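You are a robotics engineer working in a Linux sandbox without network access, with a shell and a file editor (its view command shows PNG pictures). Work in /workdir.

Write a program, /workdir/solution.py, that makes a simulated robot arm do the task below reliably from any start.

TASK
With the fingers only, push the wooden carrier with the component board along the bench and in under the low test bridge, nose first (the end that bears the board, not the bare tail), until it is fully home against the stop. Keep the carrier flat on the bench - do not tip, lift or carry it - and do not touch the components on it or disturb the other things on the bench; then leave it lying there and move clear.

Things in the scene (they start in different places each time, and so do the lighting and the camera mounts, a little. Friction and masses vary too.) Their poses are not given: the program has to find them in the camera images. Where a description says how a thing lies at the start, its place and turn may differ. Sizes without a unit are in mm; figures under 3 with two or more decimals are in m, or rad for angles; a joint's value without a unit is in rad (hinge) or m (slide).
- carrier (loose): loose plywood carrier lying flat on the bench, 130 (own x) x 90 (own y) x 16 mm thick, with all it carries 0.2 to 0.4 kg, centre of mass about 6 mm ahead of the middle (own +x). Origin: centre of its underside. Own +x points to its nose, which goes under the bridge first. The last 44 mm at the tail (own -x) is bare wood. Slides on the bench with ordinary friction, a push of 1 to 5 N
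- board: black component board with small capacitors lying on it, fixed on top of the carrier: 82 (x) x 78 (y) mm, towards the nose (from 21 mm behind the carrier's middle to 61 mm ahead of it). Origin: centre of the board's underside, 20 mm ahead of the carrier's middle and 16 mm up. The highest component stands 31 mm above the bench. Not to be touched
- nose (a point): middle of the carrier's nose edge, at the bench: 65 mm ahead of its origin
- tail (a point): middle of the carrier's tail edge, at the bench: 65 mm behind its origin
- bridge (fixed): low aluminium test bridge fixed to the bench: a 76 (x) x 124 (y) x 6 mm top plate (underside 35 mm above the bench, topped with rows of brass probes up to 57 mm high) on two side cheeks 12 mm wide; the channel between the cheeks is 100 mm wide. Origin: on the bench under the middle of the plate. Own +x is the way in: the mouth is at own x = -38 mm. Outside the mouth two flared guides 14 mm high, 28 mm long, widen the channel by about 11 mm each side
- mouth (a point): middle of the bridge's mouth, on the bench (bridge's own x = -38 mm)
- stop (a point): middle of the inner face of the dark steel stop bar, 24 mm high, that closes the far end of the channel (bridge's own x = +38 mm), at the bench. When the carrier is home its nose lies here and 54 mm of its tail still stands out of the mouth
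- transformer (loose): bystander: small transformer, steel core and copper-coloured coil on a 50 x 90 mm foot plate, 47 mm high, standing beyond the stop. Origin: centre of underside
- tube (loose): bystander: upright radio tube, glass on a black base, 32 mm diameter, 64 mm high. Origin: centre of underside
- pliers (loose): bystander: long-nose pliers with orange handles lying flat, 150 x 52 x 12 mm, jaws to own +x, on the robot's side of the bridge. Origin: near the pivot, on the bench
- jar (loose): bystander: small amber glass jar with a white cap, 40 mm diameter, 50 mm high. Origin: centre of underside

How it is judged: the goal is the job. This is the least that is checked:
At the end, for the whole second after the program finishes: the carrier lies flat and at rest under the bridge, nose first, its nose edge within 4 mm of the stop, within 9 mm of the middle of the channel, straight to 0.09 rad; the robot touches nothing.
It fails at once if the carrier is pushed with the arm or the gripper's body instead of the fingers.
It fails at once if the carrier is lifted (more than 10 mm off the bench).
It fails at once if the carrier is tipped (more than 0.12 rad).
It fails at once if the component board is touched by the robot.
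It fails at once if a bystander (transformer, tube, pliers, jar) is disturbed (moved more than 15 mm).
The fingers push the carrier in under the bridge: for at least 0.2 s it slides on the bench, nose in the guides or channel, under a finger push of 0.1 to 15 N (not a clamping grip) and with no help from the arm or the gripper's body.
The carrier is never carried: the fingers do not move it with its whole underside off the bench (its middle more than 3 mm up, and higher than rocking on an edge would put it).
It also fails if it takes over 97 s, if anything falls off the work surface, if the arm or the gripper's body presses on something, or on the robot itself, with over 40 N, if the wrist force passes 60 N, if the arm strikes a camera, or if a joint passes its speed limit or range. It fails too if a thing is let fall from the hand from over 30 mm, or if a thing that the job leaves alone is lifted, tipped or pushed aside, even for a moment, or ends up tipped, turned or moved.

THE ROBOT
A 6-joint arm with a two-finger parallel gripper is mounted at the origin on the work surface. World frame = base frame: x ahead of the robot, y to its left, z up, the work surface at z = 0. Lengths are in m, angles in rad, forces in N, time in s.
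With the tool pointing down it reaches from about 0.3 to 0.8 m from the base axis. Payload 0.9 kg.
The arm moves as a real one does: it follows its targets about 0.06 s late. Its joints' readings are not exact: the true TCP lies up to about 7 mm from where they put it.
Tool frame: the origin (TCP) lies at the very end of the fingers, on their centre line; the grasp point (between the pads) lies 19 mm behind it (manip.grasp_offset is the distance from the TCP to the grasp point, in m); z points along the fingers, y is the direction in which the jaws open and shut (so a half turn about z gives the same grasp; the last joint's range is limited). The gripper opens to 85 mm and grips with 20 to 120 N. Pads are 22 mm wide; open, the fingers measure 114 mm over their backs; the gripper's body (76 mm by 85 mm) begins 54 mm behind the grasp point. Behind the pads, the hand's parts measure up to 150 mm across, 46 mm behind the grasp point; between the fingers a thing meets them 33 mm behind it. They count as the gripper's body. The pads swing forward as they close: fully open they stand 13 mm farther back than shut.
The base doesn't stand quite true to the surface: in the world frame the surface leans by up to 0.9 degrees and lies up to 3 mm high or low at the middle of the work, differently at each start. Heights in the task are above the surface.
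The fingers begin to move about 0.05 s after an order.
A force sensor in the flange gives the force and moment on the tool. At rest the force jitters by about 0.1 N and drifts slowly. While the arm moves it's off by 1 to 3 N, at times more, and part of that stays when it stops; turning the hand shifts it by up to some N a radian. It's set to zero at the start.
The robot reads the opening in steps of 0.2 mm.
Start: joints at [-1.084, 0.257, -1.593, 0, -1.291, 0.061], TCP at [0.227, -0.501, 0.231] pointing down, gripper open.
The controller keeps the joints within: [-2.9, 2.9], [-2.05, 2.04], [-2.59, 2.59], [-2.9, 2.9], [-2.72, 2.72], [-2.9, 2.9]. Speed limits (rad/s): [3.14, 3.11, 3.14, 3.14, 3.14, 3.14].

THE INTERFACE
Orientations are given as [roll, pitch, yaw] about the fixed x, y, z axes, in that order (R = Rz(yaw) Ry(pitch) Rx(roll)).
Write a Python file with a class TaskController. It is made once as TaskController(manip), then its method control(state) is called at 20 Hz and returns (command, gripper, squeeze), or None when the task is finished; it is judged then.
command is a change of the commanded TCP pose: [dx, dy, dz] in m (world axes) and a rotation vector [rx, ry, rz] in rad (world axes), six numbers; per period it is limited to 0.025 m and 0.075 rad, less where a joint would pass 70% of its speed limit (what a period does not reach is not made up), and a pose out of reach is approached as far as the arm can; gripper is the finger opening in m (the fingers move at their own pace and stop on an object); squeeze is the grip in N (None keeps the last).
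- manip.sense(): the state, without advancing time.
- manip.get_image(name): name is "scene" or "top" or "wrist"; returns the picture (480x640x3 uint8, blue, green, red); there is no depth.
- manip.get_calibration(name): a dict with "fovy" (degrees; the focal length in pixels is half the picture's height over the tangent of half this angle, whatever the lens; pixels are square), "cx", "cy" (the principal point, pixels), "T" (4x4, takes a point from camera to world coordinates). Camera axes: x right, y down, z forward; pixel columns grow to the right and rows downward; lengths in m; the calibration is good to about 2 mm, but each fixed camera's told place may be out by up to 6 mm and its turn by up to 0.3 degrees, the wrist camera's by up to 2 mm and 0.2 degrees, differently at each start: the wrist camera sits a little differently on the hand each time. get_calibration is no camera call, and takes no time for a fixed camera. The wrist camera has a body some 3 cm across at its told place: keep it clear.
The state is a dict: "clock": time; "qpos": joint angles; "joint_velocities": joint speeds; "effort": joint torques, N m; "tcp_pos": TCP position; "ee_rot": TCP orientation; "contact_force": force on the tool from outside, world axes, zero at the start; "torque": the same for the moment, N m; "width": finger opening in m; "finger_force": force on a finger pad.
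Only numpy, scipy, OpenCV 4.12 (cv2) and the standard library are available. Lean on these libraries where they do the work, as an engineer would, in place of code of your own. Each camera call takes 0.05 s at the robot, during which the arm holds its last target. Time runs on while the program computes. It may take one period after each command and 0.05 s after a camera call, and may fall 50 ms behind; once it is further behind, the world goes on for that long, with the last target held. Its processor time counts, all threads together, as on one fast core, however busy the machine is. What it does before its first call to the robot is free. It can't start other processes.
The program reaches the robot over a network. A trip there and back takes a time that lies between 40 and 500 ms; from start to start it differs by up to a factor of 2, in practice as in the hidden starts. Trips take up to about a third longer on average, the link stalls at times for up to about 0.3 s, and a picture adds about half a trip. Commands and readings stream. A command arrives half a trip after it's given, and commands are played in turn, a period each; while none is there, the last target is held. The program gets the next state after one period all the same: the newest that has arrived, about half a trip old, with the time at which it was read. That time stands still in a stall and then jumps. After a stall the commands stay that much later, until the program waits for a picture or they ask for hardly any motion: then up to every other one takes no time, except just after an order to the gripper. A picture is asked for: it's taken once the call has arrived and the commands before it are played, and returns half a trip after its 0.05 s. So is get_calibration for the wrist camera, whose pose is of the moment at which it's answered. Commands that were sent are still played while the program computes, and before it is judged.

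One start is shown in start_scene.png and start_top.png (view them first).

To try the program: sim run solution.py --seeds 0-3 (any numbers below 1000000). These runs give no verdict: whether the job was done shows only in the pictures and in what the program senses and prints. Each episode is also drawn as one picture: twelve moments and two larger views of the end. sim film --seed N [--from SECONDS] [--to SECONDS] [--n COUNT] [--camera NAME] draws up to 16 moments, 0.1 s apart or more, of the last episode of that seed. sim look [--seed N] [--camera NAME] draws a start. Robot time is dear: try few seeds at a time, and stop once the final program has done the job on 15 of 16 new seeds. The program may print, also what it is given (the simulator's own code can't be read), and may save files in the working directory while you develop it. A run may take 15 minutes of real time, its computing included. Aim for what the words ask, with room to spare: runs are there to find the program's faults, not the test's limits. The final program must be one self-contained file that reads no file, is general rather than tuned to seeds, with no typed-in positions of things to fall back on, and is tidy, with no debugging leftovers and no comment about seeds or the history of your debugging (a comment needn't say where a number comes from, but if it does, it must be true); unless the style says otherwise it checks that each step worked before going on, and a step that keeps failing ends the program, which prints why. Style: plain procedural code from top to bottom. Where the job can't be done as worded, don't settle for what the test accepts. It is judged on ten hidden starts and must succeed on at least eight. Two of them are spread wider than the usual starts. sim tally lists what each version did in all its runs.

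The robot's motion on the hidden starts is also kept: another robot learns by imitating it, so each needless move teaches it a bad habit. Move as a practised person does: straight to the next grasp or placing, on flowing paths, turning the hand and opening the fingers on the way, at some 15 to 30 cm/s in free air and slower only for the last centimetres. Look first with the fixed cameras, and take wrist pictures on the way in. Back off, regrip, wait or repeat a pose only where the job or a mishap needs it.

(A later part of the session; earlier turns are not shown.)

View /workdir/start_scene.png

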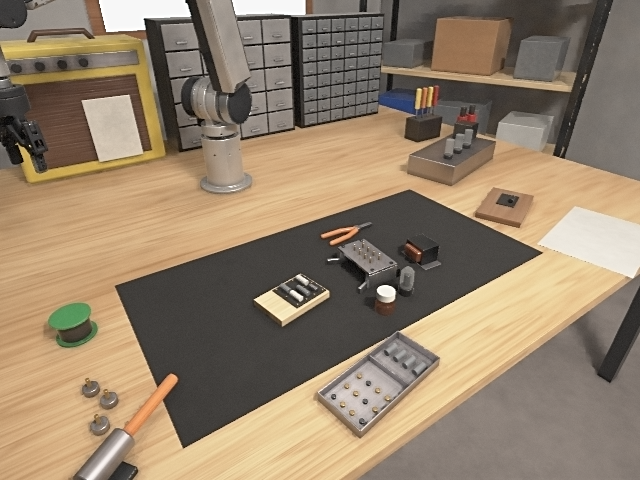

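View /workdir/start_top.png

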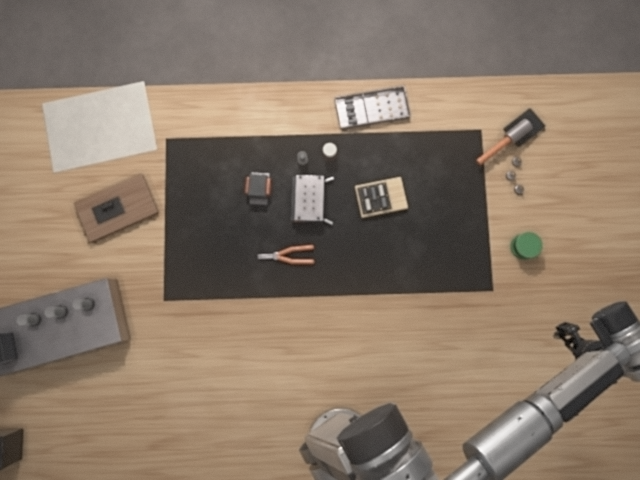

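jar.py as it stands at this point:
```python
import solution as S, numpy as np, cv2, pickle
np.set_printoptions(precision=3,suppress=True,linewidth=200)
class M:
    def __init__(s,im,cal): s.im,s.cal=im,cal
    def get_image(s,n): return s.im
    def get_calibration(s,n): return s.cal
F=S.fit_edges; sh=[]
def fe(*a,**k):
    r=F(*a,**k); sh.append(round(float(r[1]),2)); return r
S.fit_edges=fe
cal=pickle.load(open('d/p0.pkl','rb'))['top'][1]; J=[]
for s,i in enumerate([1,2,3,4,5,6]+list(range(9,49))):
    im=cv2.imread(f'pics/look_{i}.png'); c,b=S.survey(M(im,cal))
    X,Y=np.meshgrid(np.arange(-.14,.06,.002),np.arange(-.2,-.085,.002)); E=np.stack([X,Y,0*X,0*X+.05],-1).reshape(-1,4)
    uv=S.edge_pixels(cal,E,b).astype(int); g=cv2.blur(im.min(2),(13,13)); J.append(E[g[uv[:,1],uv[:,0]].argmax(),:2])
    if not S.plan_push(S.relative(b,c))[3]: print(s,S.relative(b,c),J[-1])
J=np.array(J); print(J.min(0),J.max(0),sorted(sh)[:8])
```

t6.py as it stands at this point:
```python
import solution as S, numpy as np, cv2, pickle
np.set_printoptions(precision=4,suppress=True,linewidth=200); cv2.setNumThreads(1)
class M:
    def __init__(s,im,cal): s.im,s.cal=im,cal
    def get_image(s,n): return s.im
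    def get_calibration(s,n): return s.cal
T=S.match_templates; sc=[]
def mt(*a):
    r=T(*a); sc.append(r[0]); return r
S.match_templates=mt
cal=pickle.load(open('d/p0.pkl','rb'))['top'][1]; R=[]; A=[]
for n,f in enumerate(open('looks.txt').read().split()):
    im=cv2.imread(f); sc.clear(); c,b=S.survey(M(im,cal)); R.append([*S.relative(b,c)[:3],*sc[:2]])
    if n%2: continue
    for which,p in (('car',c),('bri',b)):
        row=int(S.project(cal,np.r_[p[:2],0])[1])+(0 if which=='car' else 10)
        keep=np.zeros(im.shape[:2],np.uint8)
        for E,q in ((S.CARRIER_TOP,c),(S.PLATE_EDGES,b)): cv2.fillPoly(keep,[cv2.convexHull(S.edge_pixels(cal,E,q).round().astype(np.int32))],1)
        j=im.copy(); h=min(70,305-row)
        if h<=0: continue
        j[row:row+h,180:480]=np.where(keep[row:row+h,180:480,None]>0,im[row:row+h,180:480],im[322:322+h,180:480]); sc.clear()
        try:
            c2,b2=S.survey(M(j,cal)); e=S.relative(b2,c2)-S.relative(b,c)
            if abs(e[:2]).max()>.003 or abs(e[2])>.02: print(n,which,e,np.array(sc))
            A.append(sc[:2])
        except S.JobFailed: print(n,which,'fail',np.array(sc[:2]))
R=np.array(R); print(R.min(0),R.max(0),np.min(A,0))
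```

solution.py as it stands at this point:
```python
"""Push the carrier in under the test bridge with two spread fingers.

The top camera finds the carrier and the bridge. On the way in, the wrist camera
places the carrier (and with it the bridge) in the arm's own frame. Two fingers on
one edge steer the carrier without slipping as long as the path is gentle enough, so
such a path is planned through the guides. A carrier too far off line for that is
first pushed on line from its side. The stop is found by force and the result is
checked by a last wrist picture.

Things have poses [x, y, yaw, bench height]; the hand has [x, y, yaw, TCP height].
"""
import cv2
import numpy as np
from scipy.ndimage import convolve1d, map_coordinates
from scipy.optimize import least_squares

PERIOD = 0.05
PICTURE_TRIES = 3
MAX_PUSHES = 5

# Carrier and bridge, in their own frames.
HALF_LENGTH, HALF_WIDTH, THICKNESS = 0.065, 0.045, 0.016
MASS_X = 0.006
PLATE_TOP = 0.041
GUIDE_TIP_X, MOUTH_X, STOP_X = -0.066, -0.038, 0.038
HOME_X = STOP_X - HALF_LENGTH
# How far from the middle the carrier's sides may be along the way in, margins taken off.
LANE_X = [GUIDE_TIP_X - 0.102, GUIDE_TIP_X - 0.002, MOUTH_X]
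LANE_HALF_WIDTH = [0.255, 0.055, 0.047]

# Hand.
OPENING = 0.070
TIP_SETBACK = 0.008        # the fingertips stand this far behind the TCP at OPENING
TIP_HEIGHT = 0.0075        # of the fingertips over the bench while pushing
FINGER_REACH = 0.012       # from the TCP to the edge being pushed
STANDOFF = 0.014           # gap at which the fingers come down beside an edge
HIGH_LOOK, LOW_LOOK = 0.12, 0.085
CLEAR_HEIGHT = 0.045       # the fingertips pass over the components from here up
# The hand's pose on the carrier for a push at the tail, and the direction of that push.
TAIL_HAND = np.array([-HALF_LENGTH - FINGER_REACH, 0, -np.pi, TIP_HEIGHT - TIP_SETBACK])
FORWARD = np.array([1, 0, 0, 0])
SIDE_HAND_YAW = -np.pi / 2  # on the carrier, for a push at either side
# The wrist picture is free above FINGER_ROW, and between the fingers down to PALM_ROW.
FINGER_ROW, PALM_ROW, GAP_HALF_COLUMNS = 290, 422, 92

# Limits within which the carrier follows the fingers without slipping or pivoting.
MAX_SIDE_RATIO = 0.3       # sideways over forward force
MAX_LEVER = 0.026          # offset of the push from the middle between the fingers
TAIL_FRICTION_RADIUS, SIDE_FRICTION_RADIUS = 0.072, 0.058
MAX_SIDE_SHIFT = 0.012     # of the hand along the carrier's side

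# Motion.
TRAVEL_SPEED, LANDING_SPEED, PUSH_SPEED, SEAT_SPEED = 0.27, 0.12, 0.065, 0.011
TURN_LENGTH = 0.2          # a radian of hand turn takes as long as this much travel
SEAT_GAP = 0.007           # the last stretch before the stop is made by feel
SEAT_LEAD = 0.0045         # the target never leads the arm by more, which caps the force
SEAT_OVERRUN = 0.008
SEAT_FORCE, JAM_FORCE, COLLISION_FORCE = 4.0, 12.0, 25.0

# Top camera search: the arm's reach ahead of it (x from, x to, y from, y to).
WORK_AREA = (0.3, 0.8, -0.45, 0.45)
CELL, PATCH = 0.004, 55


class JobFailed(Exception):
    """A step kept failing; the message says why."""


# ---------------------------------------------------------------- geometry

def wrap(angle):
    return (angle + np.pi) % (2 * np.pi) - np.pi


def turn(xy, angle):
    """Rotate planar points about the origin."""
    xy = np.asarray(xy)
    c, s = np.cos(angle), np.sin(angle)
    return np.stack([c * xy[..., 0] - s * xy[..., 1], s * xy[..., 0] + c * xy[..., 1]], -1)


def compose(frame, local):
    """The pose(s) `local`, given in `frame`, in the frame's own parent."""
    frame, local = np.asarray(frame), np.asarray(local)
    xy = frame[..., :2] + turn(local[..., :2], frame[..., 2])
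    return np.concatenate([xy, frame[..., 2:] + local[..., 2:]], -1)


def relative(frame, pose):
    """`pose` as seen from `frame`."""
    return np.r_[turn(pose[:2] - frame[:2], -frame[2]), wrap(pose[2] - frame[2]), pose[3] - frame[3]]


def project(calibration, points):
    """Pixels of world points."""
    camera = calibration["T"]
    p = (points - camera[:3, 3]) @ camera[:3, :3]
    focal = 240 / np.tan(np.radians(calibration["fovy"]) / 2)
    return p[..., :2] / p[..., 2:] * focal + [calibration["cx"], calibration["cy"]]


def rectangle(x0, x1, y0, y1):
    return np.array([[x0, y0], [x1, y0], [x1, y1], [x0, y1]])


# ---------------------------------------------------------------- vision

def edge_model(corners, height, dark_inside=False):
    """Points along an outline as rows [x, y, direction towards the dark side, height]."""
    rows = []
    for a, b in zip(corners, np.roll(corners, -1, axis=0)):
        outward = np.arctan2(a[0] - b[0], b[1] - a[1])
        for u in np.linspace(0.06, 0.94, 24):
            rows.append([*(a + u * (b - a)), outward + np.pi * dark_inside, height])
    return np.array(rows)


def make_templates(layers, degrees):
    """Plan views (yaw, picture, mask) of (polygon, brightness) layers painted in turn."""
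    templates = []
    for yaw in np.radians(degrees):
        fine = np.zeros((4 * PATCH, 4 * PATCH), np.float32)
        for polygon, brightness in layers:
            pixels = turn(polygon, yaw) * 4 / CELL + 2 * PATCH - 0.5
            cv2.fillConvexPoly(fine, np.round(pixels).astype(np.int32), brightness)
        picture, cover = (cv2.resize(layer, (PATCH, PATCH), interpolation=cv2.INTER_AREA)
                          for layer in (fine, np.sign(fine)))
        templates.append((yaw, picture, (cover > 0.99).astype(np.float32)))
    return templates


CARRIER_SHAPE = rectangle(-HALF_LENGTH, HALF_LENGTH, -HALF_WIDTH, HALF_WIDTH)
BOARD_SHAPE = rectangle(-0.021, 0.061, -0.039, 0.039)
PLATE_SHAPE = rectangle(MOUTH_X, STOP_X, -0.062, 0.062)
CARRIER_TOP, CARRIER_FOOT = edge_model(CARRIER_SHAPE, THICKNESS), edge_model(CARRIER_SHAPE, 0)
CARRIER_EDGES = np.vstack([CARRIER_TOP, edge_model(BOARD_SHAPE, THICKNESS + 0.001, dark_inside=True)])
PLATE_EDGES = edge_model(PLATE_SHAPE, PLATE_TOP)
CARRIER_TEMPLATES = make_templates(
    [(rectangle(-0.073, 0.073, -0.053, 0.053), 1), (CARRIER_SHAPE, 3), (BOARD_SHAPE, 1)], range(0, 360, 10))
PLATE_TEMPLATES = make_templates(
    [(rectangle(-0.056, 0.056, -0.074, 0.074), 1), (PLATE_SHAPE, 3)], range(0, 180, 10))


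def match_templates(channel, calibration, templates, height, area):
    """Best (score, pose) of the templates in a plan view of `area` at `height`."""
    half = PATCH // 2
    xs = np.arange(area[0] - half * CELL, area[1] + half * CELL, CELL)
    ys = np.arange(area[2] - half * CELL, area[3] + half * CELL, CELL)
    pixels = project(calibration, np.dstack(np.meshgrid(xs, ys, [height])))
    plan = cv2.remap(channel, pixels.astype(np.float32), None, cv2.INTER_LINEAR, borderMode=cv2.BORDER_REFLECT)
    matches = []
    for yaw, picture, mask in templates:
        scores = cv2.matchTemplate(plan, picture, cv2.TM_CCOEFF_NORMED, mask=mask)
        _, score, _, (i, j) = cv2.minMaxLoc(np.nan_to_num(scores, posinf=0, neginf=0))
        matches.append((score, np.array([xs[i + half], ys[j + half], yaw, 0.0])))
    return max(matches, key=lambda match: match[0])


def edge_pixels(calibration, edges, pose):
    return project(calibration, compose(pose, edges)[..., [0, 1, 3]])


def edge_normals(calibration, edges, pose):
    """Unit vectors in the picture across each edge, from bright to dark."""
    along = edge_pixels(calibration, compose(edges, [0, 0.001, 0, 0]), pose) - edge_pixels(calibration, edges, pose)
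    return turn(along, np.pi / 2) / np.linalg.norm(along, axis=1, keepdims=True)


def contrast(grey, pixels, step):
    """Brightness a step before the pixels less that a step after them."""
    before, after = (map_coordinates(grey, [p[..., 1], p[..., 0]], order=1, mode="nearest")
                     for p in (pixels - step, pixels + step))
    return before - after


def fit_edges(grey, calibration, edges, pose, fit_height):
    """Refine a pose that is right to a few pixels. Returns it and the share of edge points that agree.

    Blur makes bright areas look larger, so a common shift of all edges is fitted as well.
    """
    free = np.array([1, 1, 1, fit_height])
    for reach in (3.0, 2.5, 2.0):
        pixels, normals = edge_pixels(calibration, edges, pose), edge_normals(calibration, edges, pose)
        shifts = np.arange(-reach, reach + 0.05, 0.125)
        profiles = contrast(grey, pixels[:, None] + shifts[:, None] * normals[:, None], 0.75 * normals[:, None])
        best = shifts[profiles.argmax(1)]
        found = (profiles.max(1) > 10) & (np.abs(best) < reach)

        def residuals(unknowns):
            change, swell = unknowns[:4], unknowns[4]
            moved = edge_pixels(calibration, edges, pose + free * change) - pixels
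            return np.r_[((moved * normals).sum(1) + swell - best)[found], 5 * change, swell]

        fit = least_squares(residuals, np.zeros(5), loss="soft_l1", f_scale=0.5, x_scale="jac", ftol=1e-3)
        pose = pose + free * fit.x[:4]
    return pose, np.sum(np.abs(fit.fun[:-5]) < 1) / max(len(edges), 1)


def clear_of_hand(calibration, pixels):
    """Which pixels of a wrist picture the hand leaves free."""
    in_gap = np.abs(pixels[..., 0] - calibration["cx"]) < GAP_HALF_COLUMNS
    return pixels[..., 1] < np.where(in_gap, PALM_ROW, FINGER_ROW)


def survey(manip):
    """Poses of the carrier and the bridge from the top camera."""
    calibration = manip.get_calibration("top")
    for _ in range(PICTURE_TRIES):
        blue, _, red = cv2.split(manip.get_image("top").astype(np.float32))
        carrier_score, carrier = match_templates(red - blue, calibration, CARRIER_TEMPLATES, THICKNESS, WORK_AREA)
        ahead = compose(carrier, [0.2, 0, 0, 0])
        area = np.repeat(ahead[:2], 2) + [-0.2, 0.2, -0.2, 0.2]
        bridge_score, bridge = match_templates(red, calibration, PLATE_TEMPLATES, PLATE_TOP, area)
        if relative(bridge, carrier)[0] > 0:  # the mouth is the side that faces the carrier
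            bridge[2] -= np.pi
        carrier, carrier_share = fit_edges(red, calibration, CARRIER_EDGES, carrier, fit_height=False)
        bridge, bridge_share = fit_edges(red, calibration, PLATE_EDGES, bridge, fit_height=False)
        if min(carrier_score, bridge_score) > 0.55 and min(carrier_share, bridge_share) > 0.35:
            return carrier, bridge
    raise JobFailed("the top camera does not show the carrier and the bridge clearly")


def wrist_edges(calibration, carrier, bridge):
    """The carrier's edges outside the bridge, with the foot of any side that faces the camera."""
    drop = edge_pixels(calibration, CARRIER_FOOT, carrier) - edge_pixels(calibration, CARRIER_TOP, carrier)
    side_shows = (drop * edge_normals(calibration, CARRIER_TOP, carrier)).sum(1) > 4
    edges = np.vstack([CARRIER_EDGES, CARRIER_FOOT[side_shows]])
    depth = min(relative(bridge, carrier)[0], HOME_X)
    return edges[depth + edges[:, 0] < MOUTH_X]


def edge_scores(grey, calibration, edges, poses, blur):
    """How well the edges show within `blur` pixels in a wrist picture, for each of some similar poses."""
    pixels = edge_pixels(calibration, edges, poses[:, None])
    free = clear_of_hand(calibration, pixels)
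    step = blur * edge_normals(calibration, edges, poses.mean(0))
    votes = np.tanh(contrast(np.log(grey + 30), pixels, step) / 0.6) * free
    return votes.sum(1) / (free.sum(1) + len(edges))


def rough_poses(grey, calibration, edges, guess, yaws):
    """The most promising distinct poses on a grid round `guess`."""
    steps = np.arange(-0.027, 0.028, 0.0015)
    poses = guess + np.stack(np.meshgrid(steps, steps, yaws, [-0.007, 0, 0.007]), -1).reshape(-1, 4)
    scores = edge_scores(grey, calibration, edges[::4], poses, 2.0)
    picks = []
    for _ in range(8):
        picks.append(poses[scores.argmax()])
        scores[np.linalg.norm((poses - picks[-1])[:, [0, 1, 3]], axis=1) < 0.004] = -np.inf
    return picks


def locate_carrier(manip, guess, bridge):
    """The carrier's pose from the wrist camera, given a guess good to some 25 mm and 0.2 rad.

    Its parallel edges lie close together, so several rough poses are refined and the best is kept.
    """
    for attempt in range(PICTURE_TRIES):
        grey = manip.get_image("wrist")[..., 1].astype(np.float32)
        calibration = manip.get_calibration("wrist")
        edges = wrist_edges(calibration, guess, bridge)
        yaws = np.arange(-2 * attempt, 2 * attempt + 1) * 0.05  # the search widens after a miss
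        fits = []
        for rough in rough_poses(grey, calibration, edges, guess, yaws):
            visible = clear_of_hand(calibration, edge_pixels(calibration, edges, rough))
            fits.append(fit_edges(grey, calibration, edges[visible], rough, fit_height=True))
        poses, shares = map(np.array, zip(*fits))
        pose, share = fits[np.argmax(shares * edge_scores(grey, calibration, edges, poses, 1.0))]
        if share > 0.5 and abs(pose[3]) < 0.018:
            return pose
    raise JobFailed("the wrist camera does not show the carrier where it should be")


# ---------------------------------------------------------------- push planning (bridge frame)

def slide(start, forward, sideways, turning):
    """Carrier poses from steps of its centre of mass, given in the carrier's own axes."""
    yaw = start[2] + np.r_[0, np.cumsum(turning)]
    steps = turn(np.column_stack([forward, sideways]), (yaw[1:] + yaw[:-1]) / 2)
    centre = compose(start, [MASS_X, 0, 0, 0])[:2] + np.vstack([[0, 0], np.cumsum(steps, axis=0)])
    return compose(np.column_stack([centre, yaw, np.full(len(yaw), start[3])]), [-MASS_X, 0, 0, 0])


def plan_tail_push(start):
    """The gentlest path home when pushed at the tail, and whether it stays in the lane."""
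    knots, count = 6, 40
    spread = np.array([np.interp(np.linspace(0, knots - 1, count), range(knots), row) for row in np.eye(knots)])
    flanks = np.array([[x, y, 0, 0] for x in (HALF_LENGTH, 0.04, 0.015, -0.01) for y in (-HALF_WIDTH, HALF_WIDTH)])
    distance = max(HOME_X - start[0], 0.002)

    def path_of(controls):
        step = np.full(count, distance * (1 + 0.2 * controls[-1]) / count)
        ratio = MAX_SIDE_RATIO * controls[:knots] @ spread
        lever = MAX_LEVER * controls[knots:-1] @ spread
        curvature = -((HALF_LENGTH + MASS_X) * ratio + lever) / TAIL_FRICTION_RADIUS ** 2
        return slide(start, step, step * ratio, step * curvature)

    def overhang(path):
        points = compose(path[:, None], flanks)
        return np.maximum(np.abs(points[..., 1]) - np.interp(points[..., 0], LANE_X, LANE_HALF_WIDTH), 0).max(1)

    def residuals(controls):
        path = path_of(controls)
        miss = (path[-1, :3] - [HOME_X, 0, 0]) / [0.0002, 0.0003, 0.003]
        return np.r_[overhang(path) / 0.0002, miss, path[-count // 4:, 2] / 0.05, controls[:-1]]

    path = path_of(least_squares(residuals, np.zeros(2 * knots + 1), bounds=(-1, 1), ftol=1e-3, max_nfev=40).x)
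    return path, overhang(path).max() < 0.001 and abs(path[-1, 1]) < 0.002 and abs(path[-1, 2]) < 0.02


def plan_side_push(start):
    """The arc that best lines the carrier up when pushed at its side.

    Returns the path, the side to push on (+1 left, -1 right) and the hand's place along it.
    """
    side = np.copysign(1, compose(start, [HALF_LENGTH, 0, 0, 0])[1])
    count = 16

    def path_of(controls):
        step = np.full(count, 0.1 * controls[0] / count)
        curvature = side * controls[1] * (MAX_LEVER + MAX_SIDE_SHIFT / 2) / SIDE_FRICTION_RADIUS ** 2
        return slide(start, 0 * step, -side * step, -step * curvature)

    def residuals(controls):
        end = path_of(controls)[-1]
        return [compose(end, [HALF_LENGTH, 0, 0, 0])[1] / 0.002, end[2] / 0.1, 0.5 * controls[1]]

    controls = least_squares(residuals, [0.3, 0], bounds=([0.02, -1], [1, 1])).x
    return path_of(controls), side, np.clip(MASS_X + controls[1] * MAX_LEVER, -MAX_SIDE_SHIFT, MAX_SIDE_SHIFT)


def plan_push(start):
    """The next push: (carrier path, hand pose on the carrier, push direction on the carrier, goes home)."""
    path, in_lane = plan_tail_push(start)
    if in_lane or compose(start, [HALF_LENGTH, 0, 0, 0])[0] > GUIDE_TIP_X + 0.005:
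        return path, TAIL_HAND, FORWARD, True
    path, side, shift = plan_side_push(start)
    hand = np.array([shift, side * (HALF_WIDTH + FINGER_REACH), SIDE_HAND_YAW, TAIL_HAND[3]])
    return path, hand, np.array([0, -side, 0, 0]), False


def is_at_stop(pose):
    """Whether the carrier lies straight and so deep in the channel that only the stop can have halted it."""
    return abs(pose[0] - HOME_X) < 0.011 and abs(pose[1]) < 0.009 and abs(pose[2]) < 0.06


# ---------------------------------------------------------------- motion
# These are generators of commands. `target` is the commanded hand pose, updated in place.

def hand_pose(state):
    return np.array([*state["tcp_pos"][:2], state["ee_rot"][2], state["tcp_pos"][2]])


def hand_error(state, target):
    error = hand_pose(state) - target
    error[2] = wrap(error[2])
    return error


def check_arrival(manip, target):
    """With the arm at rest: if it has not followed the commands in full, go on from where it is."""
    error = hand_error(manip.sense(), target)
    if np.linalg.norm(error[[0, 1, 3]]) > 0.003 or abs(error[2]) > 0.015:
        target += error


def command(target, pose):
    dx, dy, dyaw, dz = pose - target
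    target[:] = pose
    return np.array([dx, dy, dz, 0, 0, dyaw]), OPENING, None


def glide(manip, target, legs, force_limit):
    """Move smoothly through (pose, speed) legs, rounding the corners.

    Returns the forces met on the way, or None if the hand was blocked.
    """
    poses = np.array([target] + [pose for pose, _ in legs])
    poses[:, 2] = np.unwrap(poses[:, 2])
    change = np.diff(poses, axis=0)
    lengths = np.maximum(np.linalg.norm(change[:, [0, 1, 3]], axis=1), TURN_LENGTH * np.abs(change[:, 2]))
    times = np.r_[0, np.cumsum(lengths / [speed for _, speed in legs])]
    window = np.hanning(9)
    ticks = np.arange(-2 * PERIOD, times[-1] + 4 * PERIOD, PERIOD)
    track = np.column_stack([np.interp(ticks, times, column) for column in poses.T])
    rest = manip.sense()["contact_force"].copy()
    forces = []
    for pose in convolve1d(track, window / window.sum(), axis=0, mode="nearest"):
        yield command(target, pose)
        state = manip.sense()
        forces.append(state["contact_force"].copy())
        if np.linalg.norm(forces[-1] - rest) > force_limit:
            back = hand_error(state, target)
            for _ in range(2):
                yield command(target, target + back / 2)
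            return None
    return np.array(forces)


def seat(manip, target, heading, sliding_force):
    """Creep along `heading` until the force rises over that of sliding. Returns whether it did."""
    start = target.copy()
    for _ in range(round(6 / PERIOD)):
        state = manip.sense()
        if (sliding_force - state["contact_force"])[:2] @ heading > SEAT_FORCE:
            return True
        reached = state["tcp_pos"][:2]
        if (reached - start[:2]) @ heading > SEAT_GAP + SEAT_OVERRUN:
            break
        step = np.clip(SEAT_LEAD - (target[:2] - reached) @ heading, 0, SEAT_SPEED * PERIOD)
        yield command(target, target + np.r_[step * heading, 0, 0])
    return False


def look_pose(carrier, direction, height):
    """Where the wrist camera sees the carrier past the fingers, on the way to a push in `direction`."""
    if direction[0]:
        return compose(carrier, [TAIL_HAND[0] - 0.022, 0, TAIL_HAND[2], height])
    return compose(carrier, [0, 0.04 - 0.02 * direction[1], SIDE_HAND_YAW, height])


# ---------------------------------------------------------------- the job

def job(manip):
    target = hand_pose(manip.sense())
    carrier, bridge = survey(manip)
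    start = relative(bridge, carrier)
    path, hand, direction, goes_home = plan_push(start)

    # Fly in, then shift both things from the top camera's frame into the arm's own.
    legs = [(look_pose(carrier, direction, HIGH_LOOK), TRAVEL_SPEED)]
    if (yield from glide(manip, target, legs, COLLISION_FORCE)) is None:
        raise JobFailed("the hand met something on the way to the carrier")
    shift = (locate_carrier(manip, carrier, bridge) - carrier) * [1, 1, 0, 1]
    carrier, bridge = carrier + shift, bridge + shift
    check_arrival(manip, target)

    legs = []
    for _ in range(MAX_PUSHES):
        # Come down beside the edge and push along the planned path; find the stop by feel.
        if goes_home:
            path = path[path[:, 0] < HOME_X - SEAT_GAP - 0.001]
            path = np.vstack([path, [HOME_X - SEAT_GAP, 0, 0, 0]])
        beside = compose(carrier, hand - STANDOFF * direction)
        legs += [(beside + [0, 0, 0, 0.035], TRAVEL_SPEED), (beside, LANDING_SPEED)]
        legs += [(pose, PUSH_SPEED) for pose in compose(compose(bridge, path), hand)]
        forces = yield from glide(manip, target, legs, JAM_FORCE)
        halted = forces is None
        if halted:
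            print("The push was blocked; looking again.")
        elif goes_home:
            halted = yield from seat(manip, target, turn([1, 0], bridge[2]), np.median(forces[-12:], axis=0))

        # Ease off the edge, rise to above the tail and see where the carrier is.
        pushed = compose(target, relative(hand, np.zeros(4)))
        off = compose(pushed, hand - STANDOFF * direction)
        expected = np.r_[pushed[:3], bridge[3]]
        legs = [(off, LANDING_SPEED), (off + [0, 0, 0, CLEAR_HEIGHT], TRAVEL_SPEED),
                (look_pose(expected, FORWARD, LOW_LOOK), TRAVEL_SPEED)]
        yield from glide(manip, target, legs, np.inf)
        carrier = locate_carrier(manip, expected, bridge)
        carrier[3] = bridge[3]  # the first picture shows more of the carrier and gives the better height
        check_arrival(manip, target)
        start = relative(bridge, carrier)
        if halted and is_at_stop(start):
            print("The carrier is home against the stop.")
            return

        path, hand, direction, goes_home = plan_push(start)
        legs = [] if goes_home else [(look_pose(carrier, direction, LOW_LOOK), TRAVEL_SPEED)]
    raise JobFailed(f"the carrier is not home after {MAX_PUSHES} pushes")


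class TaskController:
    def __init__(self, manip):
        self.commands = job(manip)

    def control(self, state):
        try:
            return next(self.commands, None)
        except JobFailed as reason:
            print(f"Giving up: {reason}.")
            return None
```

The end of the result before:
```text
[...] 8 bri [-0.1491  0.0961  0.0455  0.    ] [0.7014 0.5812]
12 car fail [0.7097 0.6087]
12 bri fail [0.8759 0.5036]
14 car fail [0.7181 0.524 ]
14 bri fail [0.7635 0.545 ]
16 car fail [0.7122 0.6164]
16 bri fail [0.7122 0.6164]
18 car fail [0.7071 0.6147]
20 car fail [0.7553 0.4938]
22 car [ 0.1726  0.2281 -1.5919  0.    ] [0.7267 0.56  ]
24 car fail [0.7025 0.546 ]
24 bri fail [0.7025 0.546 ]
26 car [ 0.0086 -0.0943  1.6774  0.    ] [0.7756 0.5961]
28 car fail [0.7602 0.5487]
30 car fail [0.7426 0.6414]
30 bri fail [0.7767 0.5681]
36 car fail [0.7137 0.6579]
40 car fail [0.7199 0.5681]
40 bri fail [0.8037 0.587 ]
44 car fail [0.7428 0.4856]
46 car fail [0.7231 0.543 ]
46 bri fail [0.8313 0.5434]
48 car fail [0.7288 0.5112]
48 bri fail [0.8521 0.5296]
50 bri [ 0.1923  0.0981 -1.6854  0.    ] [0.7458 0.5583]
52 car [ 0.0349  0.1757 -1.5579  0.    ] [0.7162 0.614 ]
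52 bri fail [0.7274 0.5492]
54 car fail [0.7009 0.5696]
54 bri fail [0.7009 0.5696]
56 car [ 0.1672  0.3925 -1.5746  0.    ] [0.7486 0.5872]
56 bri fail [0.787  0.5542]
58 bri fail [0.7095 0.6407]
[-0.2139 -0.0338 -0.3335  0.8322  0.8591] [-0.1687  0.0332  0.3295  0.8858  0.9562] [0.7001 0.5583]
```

```bash
cd /workdir; python3 - <<'E'
s=open('solution.py').read()
s=s.replace('''        carrier_score, carrier = match_templates(red - blue,''','''        wood = red - blue
        metal = blue - wood  # bright on grey things, dark on the mat and on wood
        carrier_score, carrier = match_templates(wood,''').replace("match_templates(red, calibration, PLATE","match_templates(metal, calibration, PLATE").replace("fit_edges(red, calibration, PLATE","fit_edges(metal, calibration, PLATE")
s=s.replace("min(carrier_score, bridge_score) > 0.55 and min(carrier_share, bridge_share) > 0.35","min(carrier_score, bridge_score) > 0.55 and min(carrier_share, bridge_share) > 0.5")
open('solution.py','w').write(s)
E
OMP_NUM_THREADS=1 python3 t6.py
cat > t7.py <<'E'
import solution as S, numpy as np, cv2, pickle,glob
np.set_printoptions(precision=4,suppress=True,linewidth=200)
class M:
    def __init__(s,im,cal): s.im,s.cal=im,cal
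    def get_image(s,n): return s.im
    def get_calibration(s,n): return s.cal
cal=pickle.load(open('d/p0.pkl','rb'))['top'][1]; D=[]
for f in open('looks.txt').read().split()+[f'pics/look_{i}.png' for i in range(9,49)]:
    im=cv2.imread(f); c,b=S.survey(M(im,cal)); b2,q=S.fit_edges(im[...,2].astype('f4'),cal,S.PLATE_EDGES,b,False); D.append(b2-b)
D=np.array(D); print(D.mean(0),D.std(0),abs(D).max(0))
E
OMP_NUM_THREADS=1 python3 t7.py
```

```text
2 car fail [0.7124 0.6323]
8 car fail [0.7001 0.8498]
8 bri fail [0.7014 0.8627]
12 car fail [0.7097 0.9037]
16 car fail [0.7122 0.6136]
16 bri fail [0.7122 0.6136]
18 car fail [0.7071 0.9086]
24 car fail [0.7025 0.6473]
24 bri fail [0.7025 0.6473]
30 car fail [0.7426 0.5297]
30 bri fail [0.7767 0.5602]
54 car fail [0.7009 0.5877]
54 bri fail [0.7009 0.5877]
58 bri fail [0.7095 0.9244]
[-0.2139 -0.0339 -0.3334  0.8322  0.8714] [-0.1687  0.0336  0.3286  0.8858  0.9503] [0.7137 0.862 ]
[-0.     -0.      0.0001  0.    ] [0.    0.    0.001 0.   ] [0.0002 0.0001 0.0026 0.    ]
```

```bash
cd /workdir; cat > t8.py <<'E'
import solution as S, numpy as np, cv2, pickle,sys
cv2.setNumThreads(1)
class M:
    def __init__(s,im,cal): s.im,s.cal=im,cal
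    def get_image(s,n): return s.im
    def get_calibration(s,n): return s.cal
cal=pickle.load(open('d/p0.pkl','rb'))['top'][1]
R=S.rectangle; V={'0':[(R(-.045,.073,-.053,.053),1),(R(-.045,.065,-.045,.045),3),(S.BOARD_SHAPE,1)],
'1':[(R(-.04,.065,-.045,.045),3),(S.BOARD_SHAPE,1)],'2':[(R(-.033,.069,-.049,.049),1),(R(-.033,.065,-.045,.045),3),(S.BOARD_SHAPE,1)],'3':[(R(-.065,.067,-.047,.047),3),(S.BOARD_SHAPE,1)]}
T=S.make_templates(V[sys.argv[1]],range(0,360,10)); out=[]
for n,f in enumerate(open('looks.txt').read().split()[::2]):
    im=cv2.imread(f); c,b=S.survey(M(im,cal)); row=int(S.project(cal,np.r_[c[:2],0])[1])
    keep=np.zeros(im.shape[:2],np.uint8); cv2.fillPoly(keep,[cv2.convexHull(S.edge_pixels(cal,S.CARRIER_TOP,c).round().astype(np.int32))],1)
    j=im.copy(); h=min(70,305-row); j[row:row+h,180:480]=np.where(keep[row:row+h,180:480,None]>0,im[row:row+h,180:480],im[322:322+h,180:480])
    k=im.copy(); cv2.fillPoly(k,[cv2.convexHull(S.edge_pixels(cal,S.CARRIER_TOP*[1.2,1.2,1,1],c).round().astype(np.int32))],(55,55,57))
    o=[]
    for I in (im,j,k):
        I=I.astype('f4'); s,p=S.match_templates(I[...,2]-I[...,0],cal,T,.016,S.WORK_AREA); e=S.relative(c,p); o+=[s,abs(e[:2]).max()<.006 and abs(e[2])<.15]
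    out.append(o)
o=np.array(out,float); print(sys.argv[1],'normal min %.2f ok %.2f | half on wood min %.2f ok %.2f | false max %.2f'%(o[:,0].min(),o[:,1].mean(),o[:,2].min(),o[:,3].mean(),o[:,4].max()))
E
for v in 0 1 2 3; do OMP_NUM_THREADS=1 python3 t8.py $v & done; wait
```

```text
2 normal min 0.76 ok 1.00 | half on wood min 0.75 ok 0.60 | false max 0.72
3 normal min 0.84 ok 0.97 | half on wood min 0.87 ok 0.03 | false max 0.86
0 normal min 0.82 ok 1.00 | half on wood min 0.73 ok 0.20 | false max 0.71
1 normal min 0.87 ok 0.00 | half on wood min 0.84 ok 0.23 | false max 0.89
```

```bash
cd /workdir; cp solution.py prev.py; python3 - <<'E'
s=open('solution.py').read()
a=s.index('def survey('); b=s.index('def wrist_edges')
s=s[:a]+'''def survey(manip):
    """Poses of the carrier and the bridge from the top camera."""
    calibration = manip.get_calibration("top")
    for _ in range(PICTURE_TRIES):
        blue, _, red = cv2.split(manip.get_image("top").astype(np.float32))
        wood = red - blue
        metal = blue - wood  # bright on grey things, dark on the mat and on wood
        plate = match_templates(metal, calibration, PLATE_TEMPLATES, PLATE_TOP, WORK_AREA)[0]
        plate, plate_share = fit_edges(metal, calibration, PLATE_EDGES, plate, fit_height=False)
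        # The plate looks alike from both ends: the mouth is the end with the carrier before it.
        options = []
        for bridge in (plate, plate - [0, 0, np.pi, 0]):
            area = np.repeat(compose(bridge, [-0.2, 0, 0, 0])[:2], 2) + [-0.14, 0.14, -0.14, 0.14]
            templates = [template for template in CARRIER_TEMPLATES if abs(wrap(template[0] - bridge[2])) < 1.2]
            for rough in match_templates(wood, calibration, templates, THICKNESS, area)[:4]:
                options.append((*fit_edges(red, calibration, CARRIER_EDGES, rough, fit_height=False), bridge))
        carrier, carrier_share, bridge = max(options, key=lambda option: option[1])
        if min(carrier_share, plate_share) > 0.55:
            return carrier, bridge
    raise JobFailed("the top camera does not show the bridge with the carrier before it")


'''+s[b:]
s=s.replace('"""Best (score, pose) of the templates in a plan view of `area` at `height`."""','"""The pose of each template in a plan view of `area` at `height`, best match first."""')
s=s.replace("    return max(matches, key=lambda match: match[0])","    return [pose for _, pose in sorted(matches, key=lambda match: -match[0])]")
open('solution.py','w').write(s)
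t=open('t6.py').read()
t=t.replace("T=S.match_templates","T=S.fit_edges").replace("def mt(*a):\n    r=T(*a); sc.append(r[0])","def mt(*a,**k):\n    r=T(*a,**k); sc.append(r[1])").replace("S.match_templates=mt","S.fit_edges=mt").replace("sc[:2]","[sc[0],max(sc[1:9])]")
open('t6.py','w').write(t)
E
OMP_NUM_THREADS=1 python3 t6.py &
cat > t9.py <<'E'
import solution as S, prev as P, numpy as np, cv2, pickle,glob,time
cv2.setNumThreads(1); np.set_printoptions(precision=4,suppress=True,linewidth=200)
class M:
    def __init__(s,im,cal): s.im,s.cal=im,cal
    def get_image(s,n): return s.im
    def get_calibration(s,n): return s.cal
T=S.match_templates
cal=pickle.load(open('d/p0.pkl','rb'))['top'][1]; D=[]; t=0
I=[M(cv2.imread(f),cal) for f in open('looks.txt').read().split()+[f'pics/look_{i}.png' for i in [1,2,3,4,5,6]+list(range(9,49))]]+[M(*pickle.load(open(f,'rb'))[1][0][1:3]) for f in glob.glob('d/r_*')]
for m in I:
    t0=time.process_time(); c,b=S.survey(m); t+=time.process_time()-t0; c2,b2=P.survey(m); D.append(np.r_[S.relative(c,c2),S.relative(b,b2)])
print(len(I),abs(np.array(D)).max(0),t/len(I))
E
OMP_NUM_THREADS=1 python3 t9.py; wait
```

```text
[-0.2139 -0.0339 -0.3333  0.9688  0.9792] [-0.1687  0.0335  0.3288  1.      1.    ] [0.9688 0.8333]
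118 [0.0001 0.     0.0013 0.     0.     0.     0.0015 0.    ] 0.3276706287966104
```

```bash
cd /workdir; sim run solution.py --seeds 1000-1005 | tee f1.txt
```

```text
seed 1000: ran (9.94 s, 0.45 s of it while the program computed)
  peaks (forces smoothed over 0.04 s; joint_speed as a share of its limit): {'wrist_N': 11.47, 'joint_speed': 0.22}
  printed:
    The carrier is home against the stop.
seed 1001: ran (14.83 s, 0.64 s of it while the program computed)
  peaks (forces smoothed over 0.04 s; joint_speed as a share of its limit): {'wrist_N': 11.92, 'joint_speed': 0.37}
  printed:
    The carrier is home against the stop.
seed 1002: ran (9.36 s, 0.53 s of it while the program computed)
  peaks (forces smoothed over 0.04 s; joint_speed as a share of its limit): {'wrist_N': 14.67, 'joint_speed': 0.36}
  printed:
    The carrier is home against the stop.
seed 1003: ran (9.55 s, 0.48 s of it while the program computed)
  peaks (forces smoothed over 0.04 s; joint_speed as a share of its limit): {'wrist_N': 10.55, 'joint_speed': 0.2}
  printed:
    The carrier is home against the stop.
seed 1004: ran (9.6 s, 0.5 s of it while the program computed)
  peaks (forces smoothed over 0.04 s; joint_speed as a share of its limit): {'wrist_N': 9.18, 'joint_speed': 0.24}
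  printed:
    The carrier is home against the stop.
seed 1005: ran (13.77 s, 0.62 s of it while the program computed)
  peaks (forces smoothed over 0.04 s; joint_speed as a share of its limit): {'wrist_N': 10.93, 'joint_speed': 0.38}
  printed:
    The carrier is home against the stop.
seed 1000 drawn, picture: /workdir/pics/film_22_1000.png
seed 1001 drawn, picture: /workdir/pics/film_22_1001.png
seed 1002 drawn, picture: /workdir/pics/film_22_1002.png
seed 1003 drawn, picture: /workdir/pics/film_22_1003.png
seed 1004 drawn, picture: /workdir/pics/film_22_1004.png
seed 1005 drawn, picture: /workdir/pics/film_22_1005.png
6 run
```

```bash
cd /workdir; sim run solution.py --seeds 1006-1015 | tee f2.txt | grep -v drawn
python3 - <<'E'
import cv2,numpy as np,re
fs=re.findall(r'picture: (\S+)',open('f1.txt').read()+open('f2.txt').read())
W=[];B=[]
for f in fs:
    im=cv2.imread(f); w=im[675+235:675+435,130:470].copy(); cv2.putText(w,f[-8:-4],(5,18),0,.6,(0,255,255),2); W.append(w)
    B.append(cv2.resize(np.hstack([im[75:175,100:230],im[450+75:450+175,1000:1130]]),None,fx=1.7,fy=1.7,interpolation=cv2.INTER_CUBIC))
g=lambda L:np.vstack([np.hstack(L[i:i+4]) for i in range(0,16,4)])
cv2.imwrite('m.png',g(W)); cv2.imwrite('m2.png',g(B))
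E
sim film --seed 1005 --from 3.2 --to 8.5 --n 16
```

View /workdir/m.png

View /workdir/m2.png

```text
seed 1006: ran (9.53 s, 0.45 s of it while the program computed)
  peaks (forces smoothed over 0.04 s; joint_speed as a share of its limit): {'wrist_N': 14.65, 'joint_speed': 0.31}
  printed:
    The carrier is home against the stop.
seed 1007: ran (9.42 s, 0.44 s of it while the program computed)
  peaks (forces smoothed over 0.04 s; joint_speed as a share of its limit): {'wrist_N': 8.8, 'joint_speed': 0.3}
  printed:
    The carrier is home against the stop.
seed 1008: ran (9.42 s, 0.5 s of it while the program computed)
  peaks (forces smoothed over 0.04 s; joint_speed as a share of its limit): {'wrist_N': 11.42, 'joint_speed': 0.28}
  printed:
    The carrier is home against the stop.
seed 1009: ran (8.99 s, 0.47 s of it while the program computed)
  peaks (forces smoothed over 0.04 s; joint_speed as a share of its limit): {'wrist_N': 12.76, 'joint_speed': 0.27}
  printed:
    The carrier is home against the stop.
seed 1010: ran (9.38 s, 0.52 s of it while the program computed)
  peaks (forces smoothed over 0.04 s; joint_speed as a share of its limit): {'wrist_N': 10.3, 'joint_speed': 0.19}
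  printed:
    The carrier is home against the stop.
seed 1011: ran (10.14 s, 0.57 s of it while the program computed)
  peaks (forces smoothed over 0.04 s; joint_speed as a share of its limit): {'wrist_N': 16.51, 'joint_speed': 0.22}
  printed:
    The carrier is home against the stop.
seed 1012: ran (10.12 s, 0.47 s of it while the program computed)
  peaks (forces smoothed over 0.04 s; joint_speed as a share of its limit): {'wrist_N': 11.47, 'joint_speed': 0.25}
  printed:
    The carrier is home against the stop.
seed 1013: ran (10.24 s, 0.46 s of it while the program computed)
  peaks (forces smoothed over 0.04 s; joint_speed as a share of its limit): {'wrist_N': 12.19, 'joint_speed': 0.21}
  printed:
    The carrier is home against the stop.
seed 1014: ran (9.65 s, 0.43 s of it while the program computed)
  peaks (forces smoothed over 0.04 s; joint_speed as a share of its limit): {'wrist_N': 12.09, 'joint_speed': 0.18}
  printed:
    The carrier is home against the stop.
seed 1015: ran (10.15 s, 0.47 s of it while the program computed)
  peaks (forces smoothed over 0.04 s; joint_speed as a share of its limit): {'wrist_N': 12.05, 'joint_speed': 0.23}
  printed:
    The carrier is home against the stop.
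10 run
picture: /workdir/pics/part_0_1005.png
```

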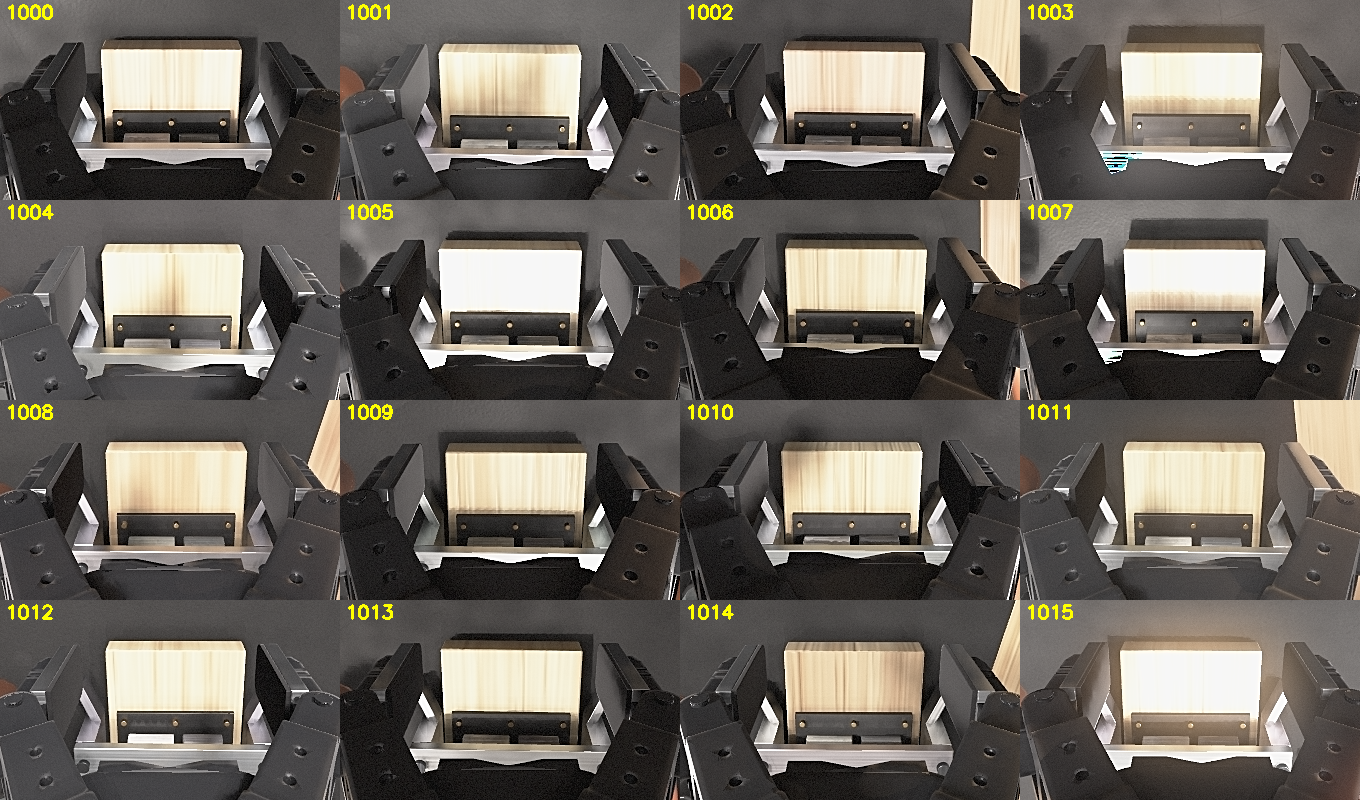

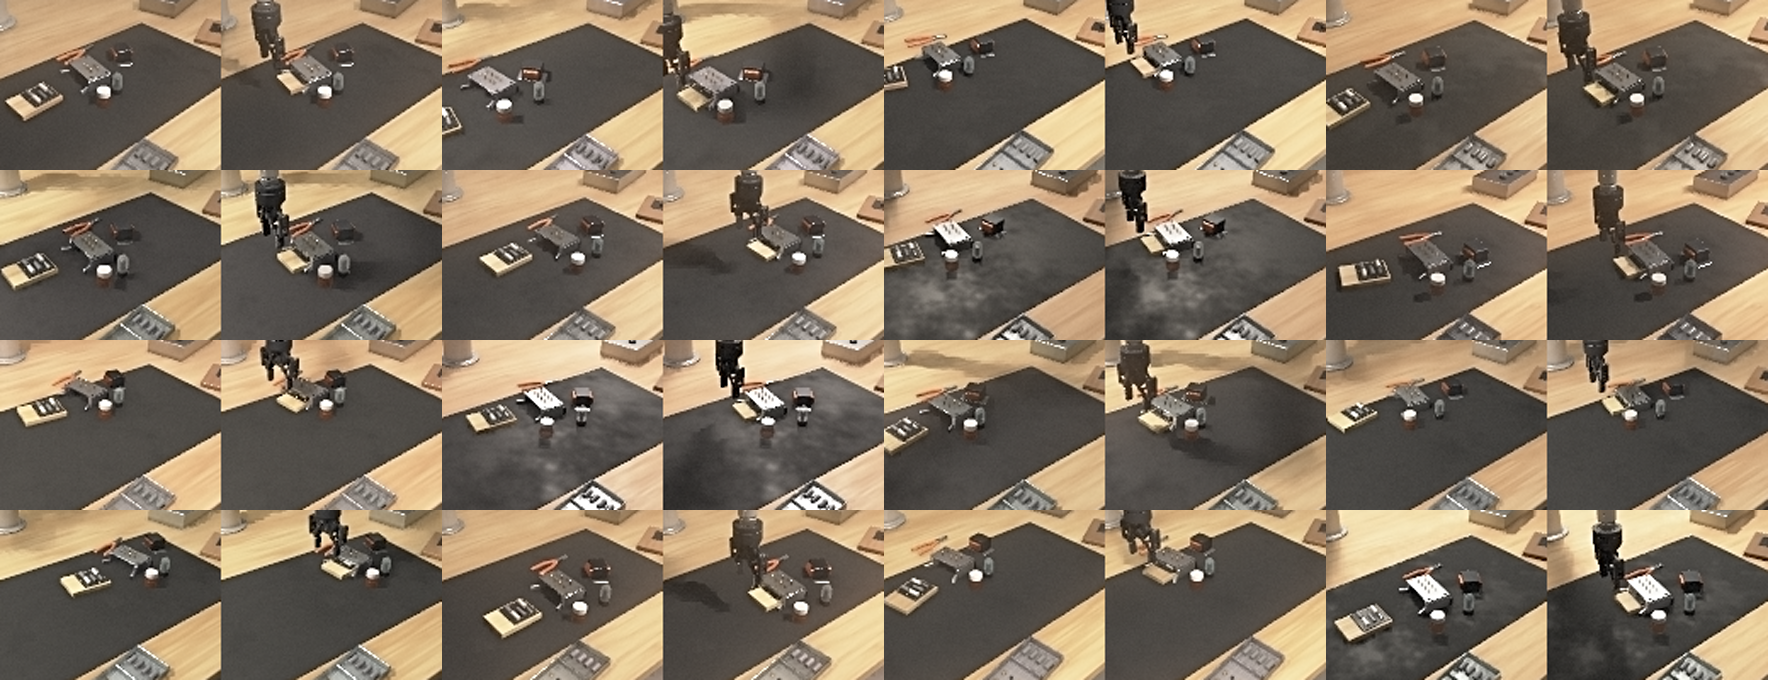

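```bash
cd /workdir; sim film --seed 1005 --from 3.4 --to 6.7 --n 12 --camera wrist; ls -t pics | head -1; cp pics/$(ls -t pics | head -1) m.png; sim tally; grep -n "seed\|debug\|open(" solution.py; mkdir -p dev; mv probe* per.py prev.py t?.py v.py show*.py jar.py jam*.py wide*.py wrap_body.py dev.py *.txt m2.png d dev/; ls
```

View /workdir/m.png

```text
picture: /workdir/pics/part_1_1005.png
part_1_1005.png
version 1, probe0.py: 1 runs, on seeds 0; peak wrist force 0 N, highest fall 0 mm, largest shift of a thing to be left alone 0 mm
version 2, probe1.py: 1 runs, on seeds 1; peak wrist force 13 N, highest fall 0 mm, largest shift of a thing to be left alone 0 mm
version 3, dev.py: 2 runs, on seeds 0,2; peak wrist force 14 N, highest fall 0 mm, largest shift of a thing to be left alone 0 mm
version 4, dev.py: 5 runs, on seeds 12-13,29,31,35; peak wrist force 13 N, highest fall 0 mm, largest shift of a thing to be left alone 0 mm
version 5, dev.py: 2 runs, on seeds 9,38; peak wrist force 10 N, highest fall 0 mm, largest shift of a thing to be left alone 0 mm
version 6, wide.py: 2 runs, on seeds 13,31; peak wrist force 61 N, highest fall 1 mm, largest shift of a thing to be left alone 0 mm
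version 7, jam.py: 1 runs, on seeds 17; peak wrist force 40 N, highest fall 0 mm, largest shift of a thing to be left alone 0 mm
version 8, wide.py: 2 runs, on seeds 13,31; peak wrist force 16 N, highest fall 0 mm, largest shift of a thing to be left alone 0 mm
version 9, solution.py as it stands: 16 runs, on seeds 1000-1015; peak wrist force 16 N, highest fall 0 mm, largest shift of a thing to be left alone 0 mm
dev
m.png
pics
solution.py
start_scene.png
start_top.png
```

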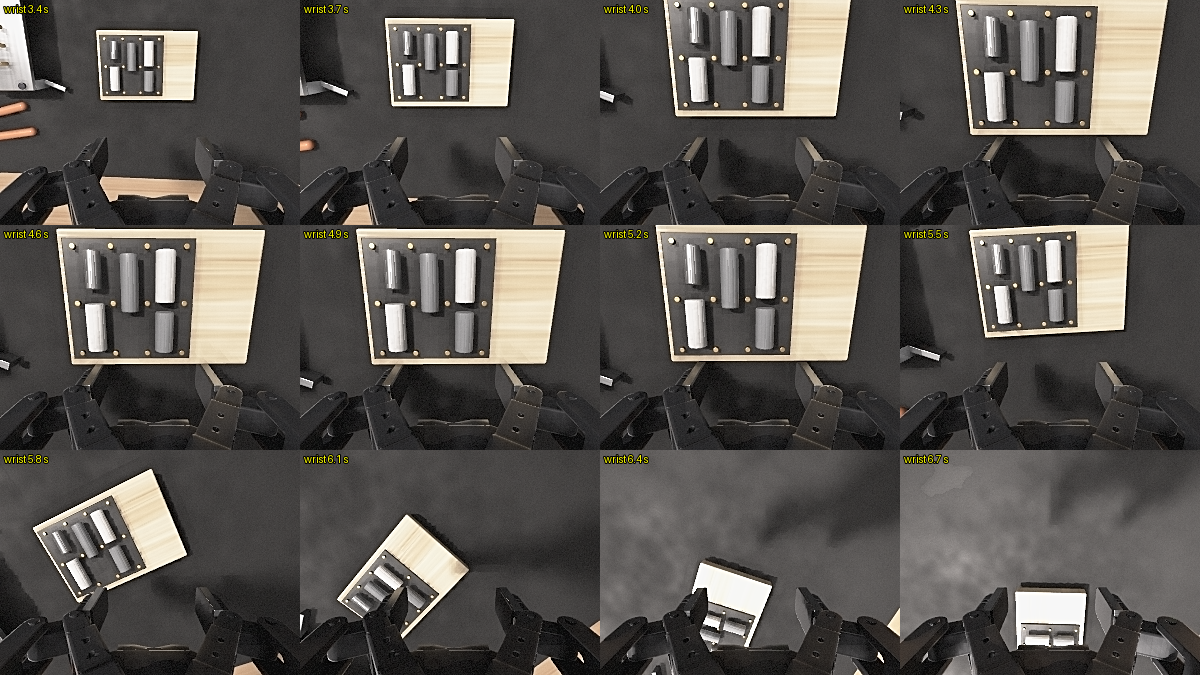

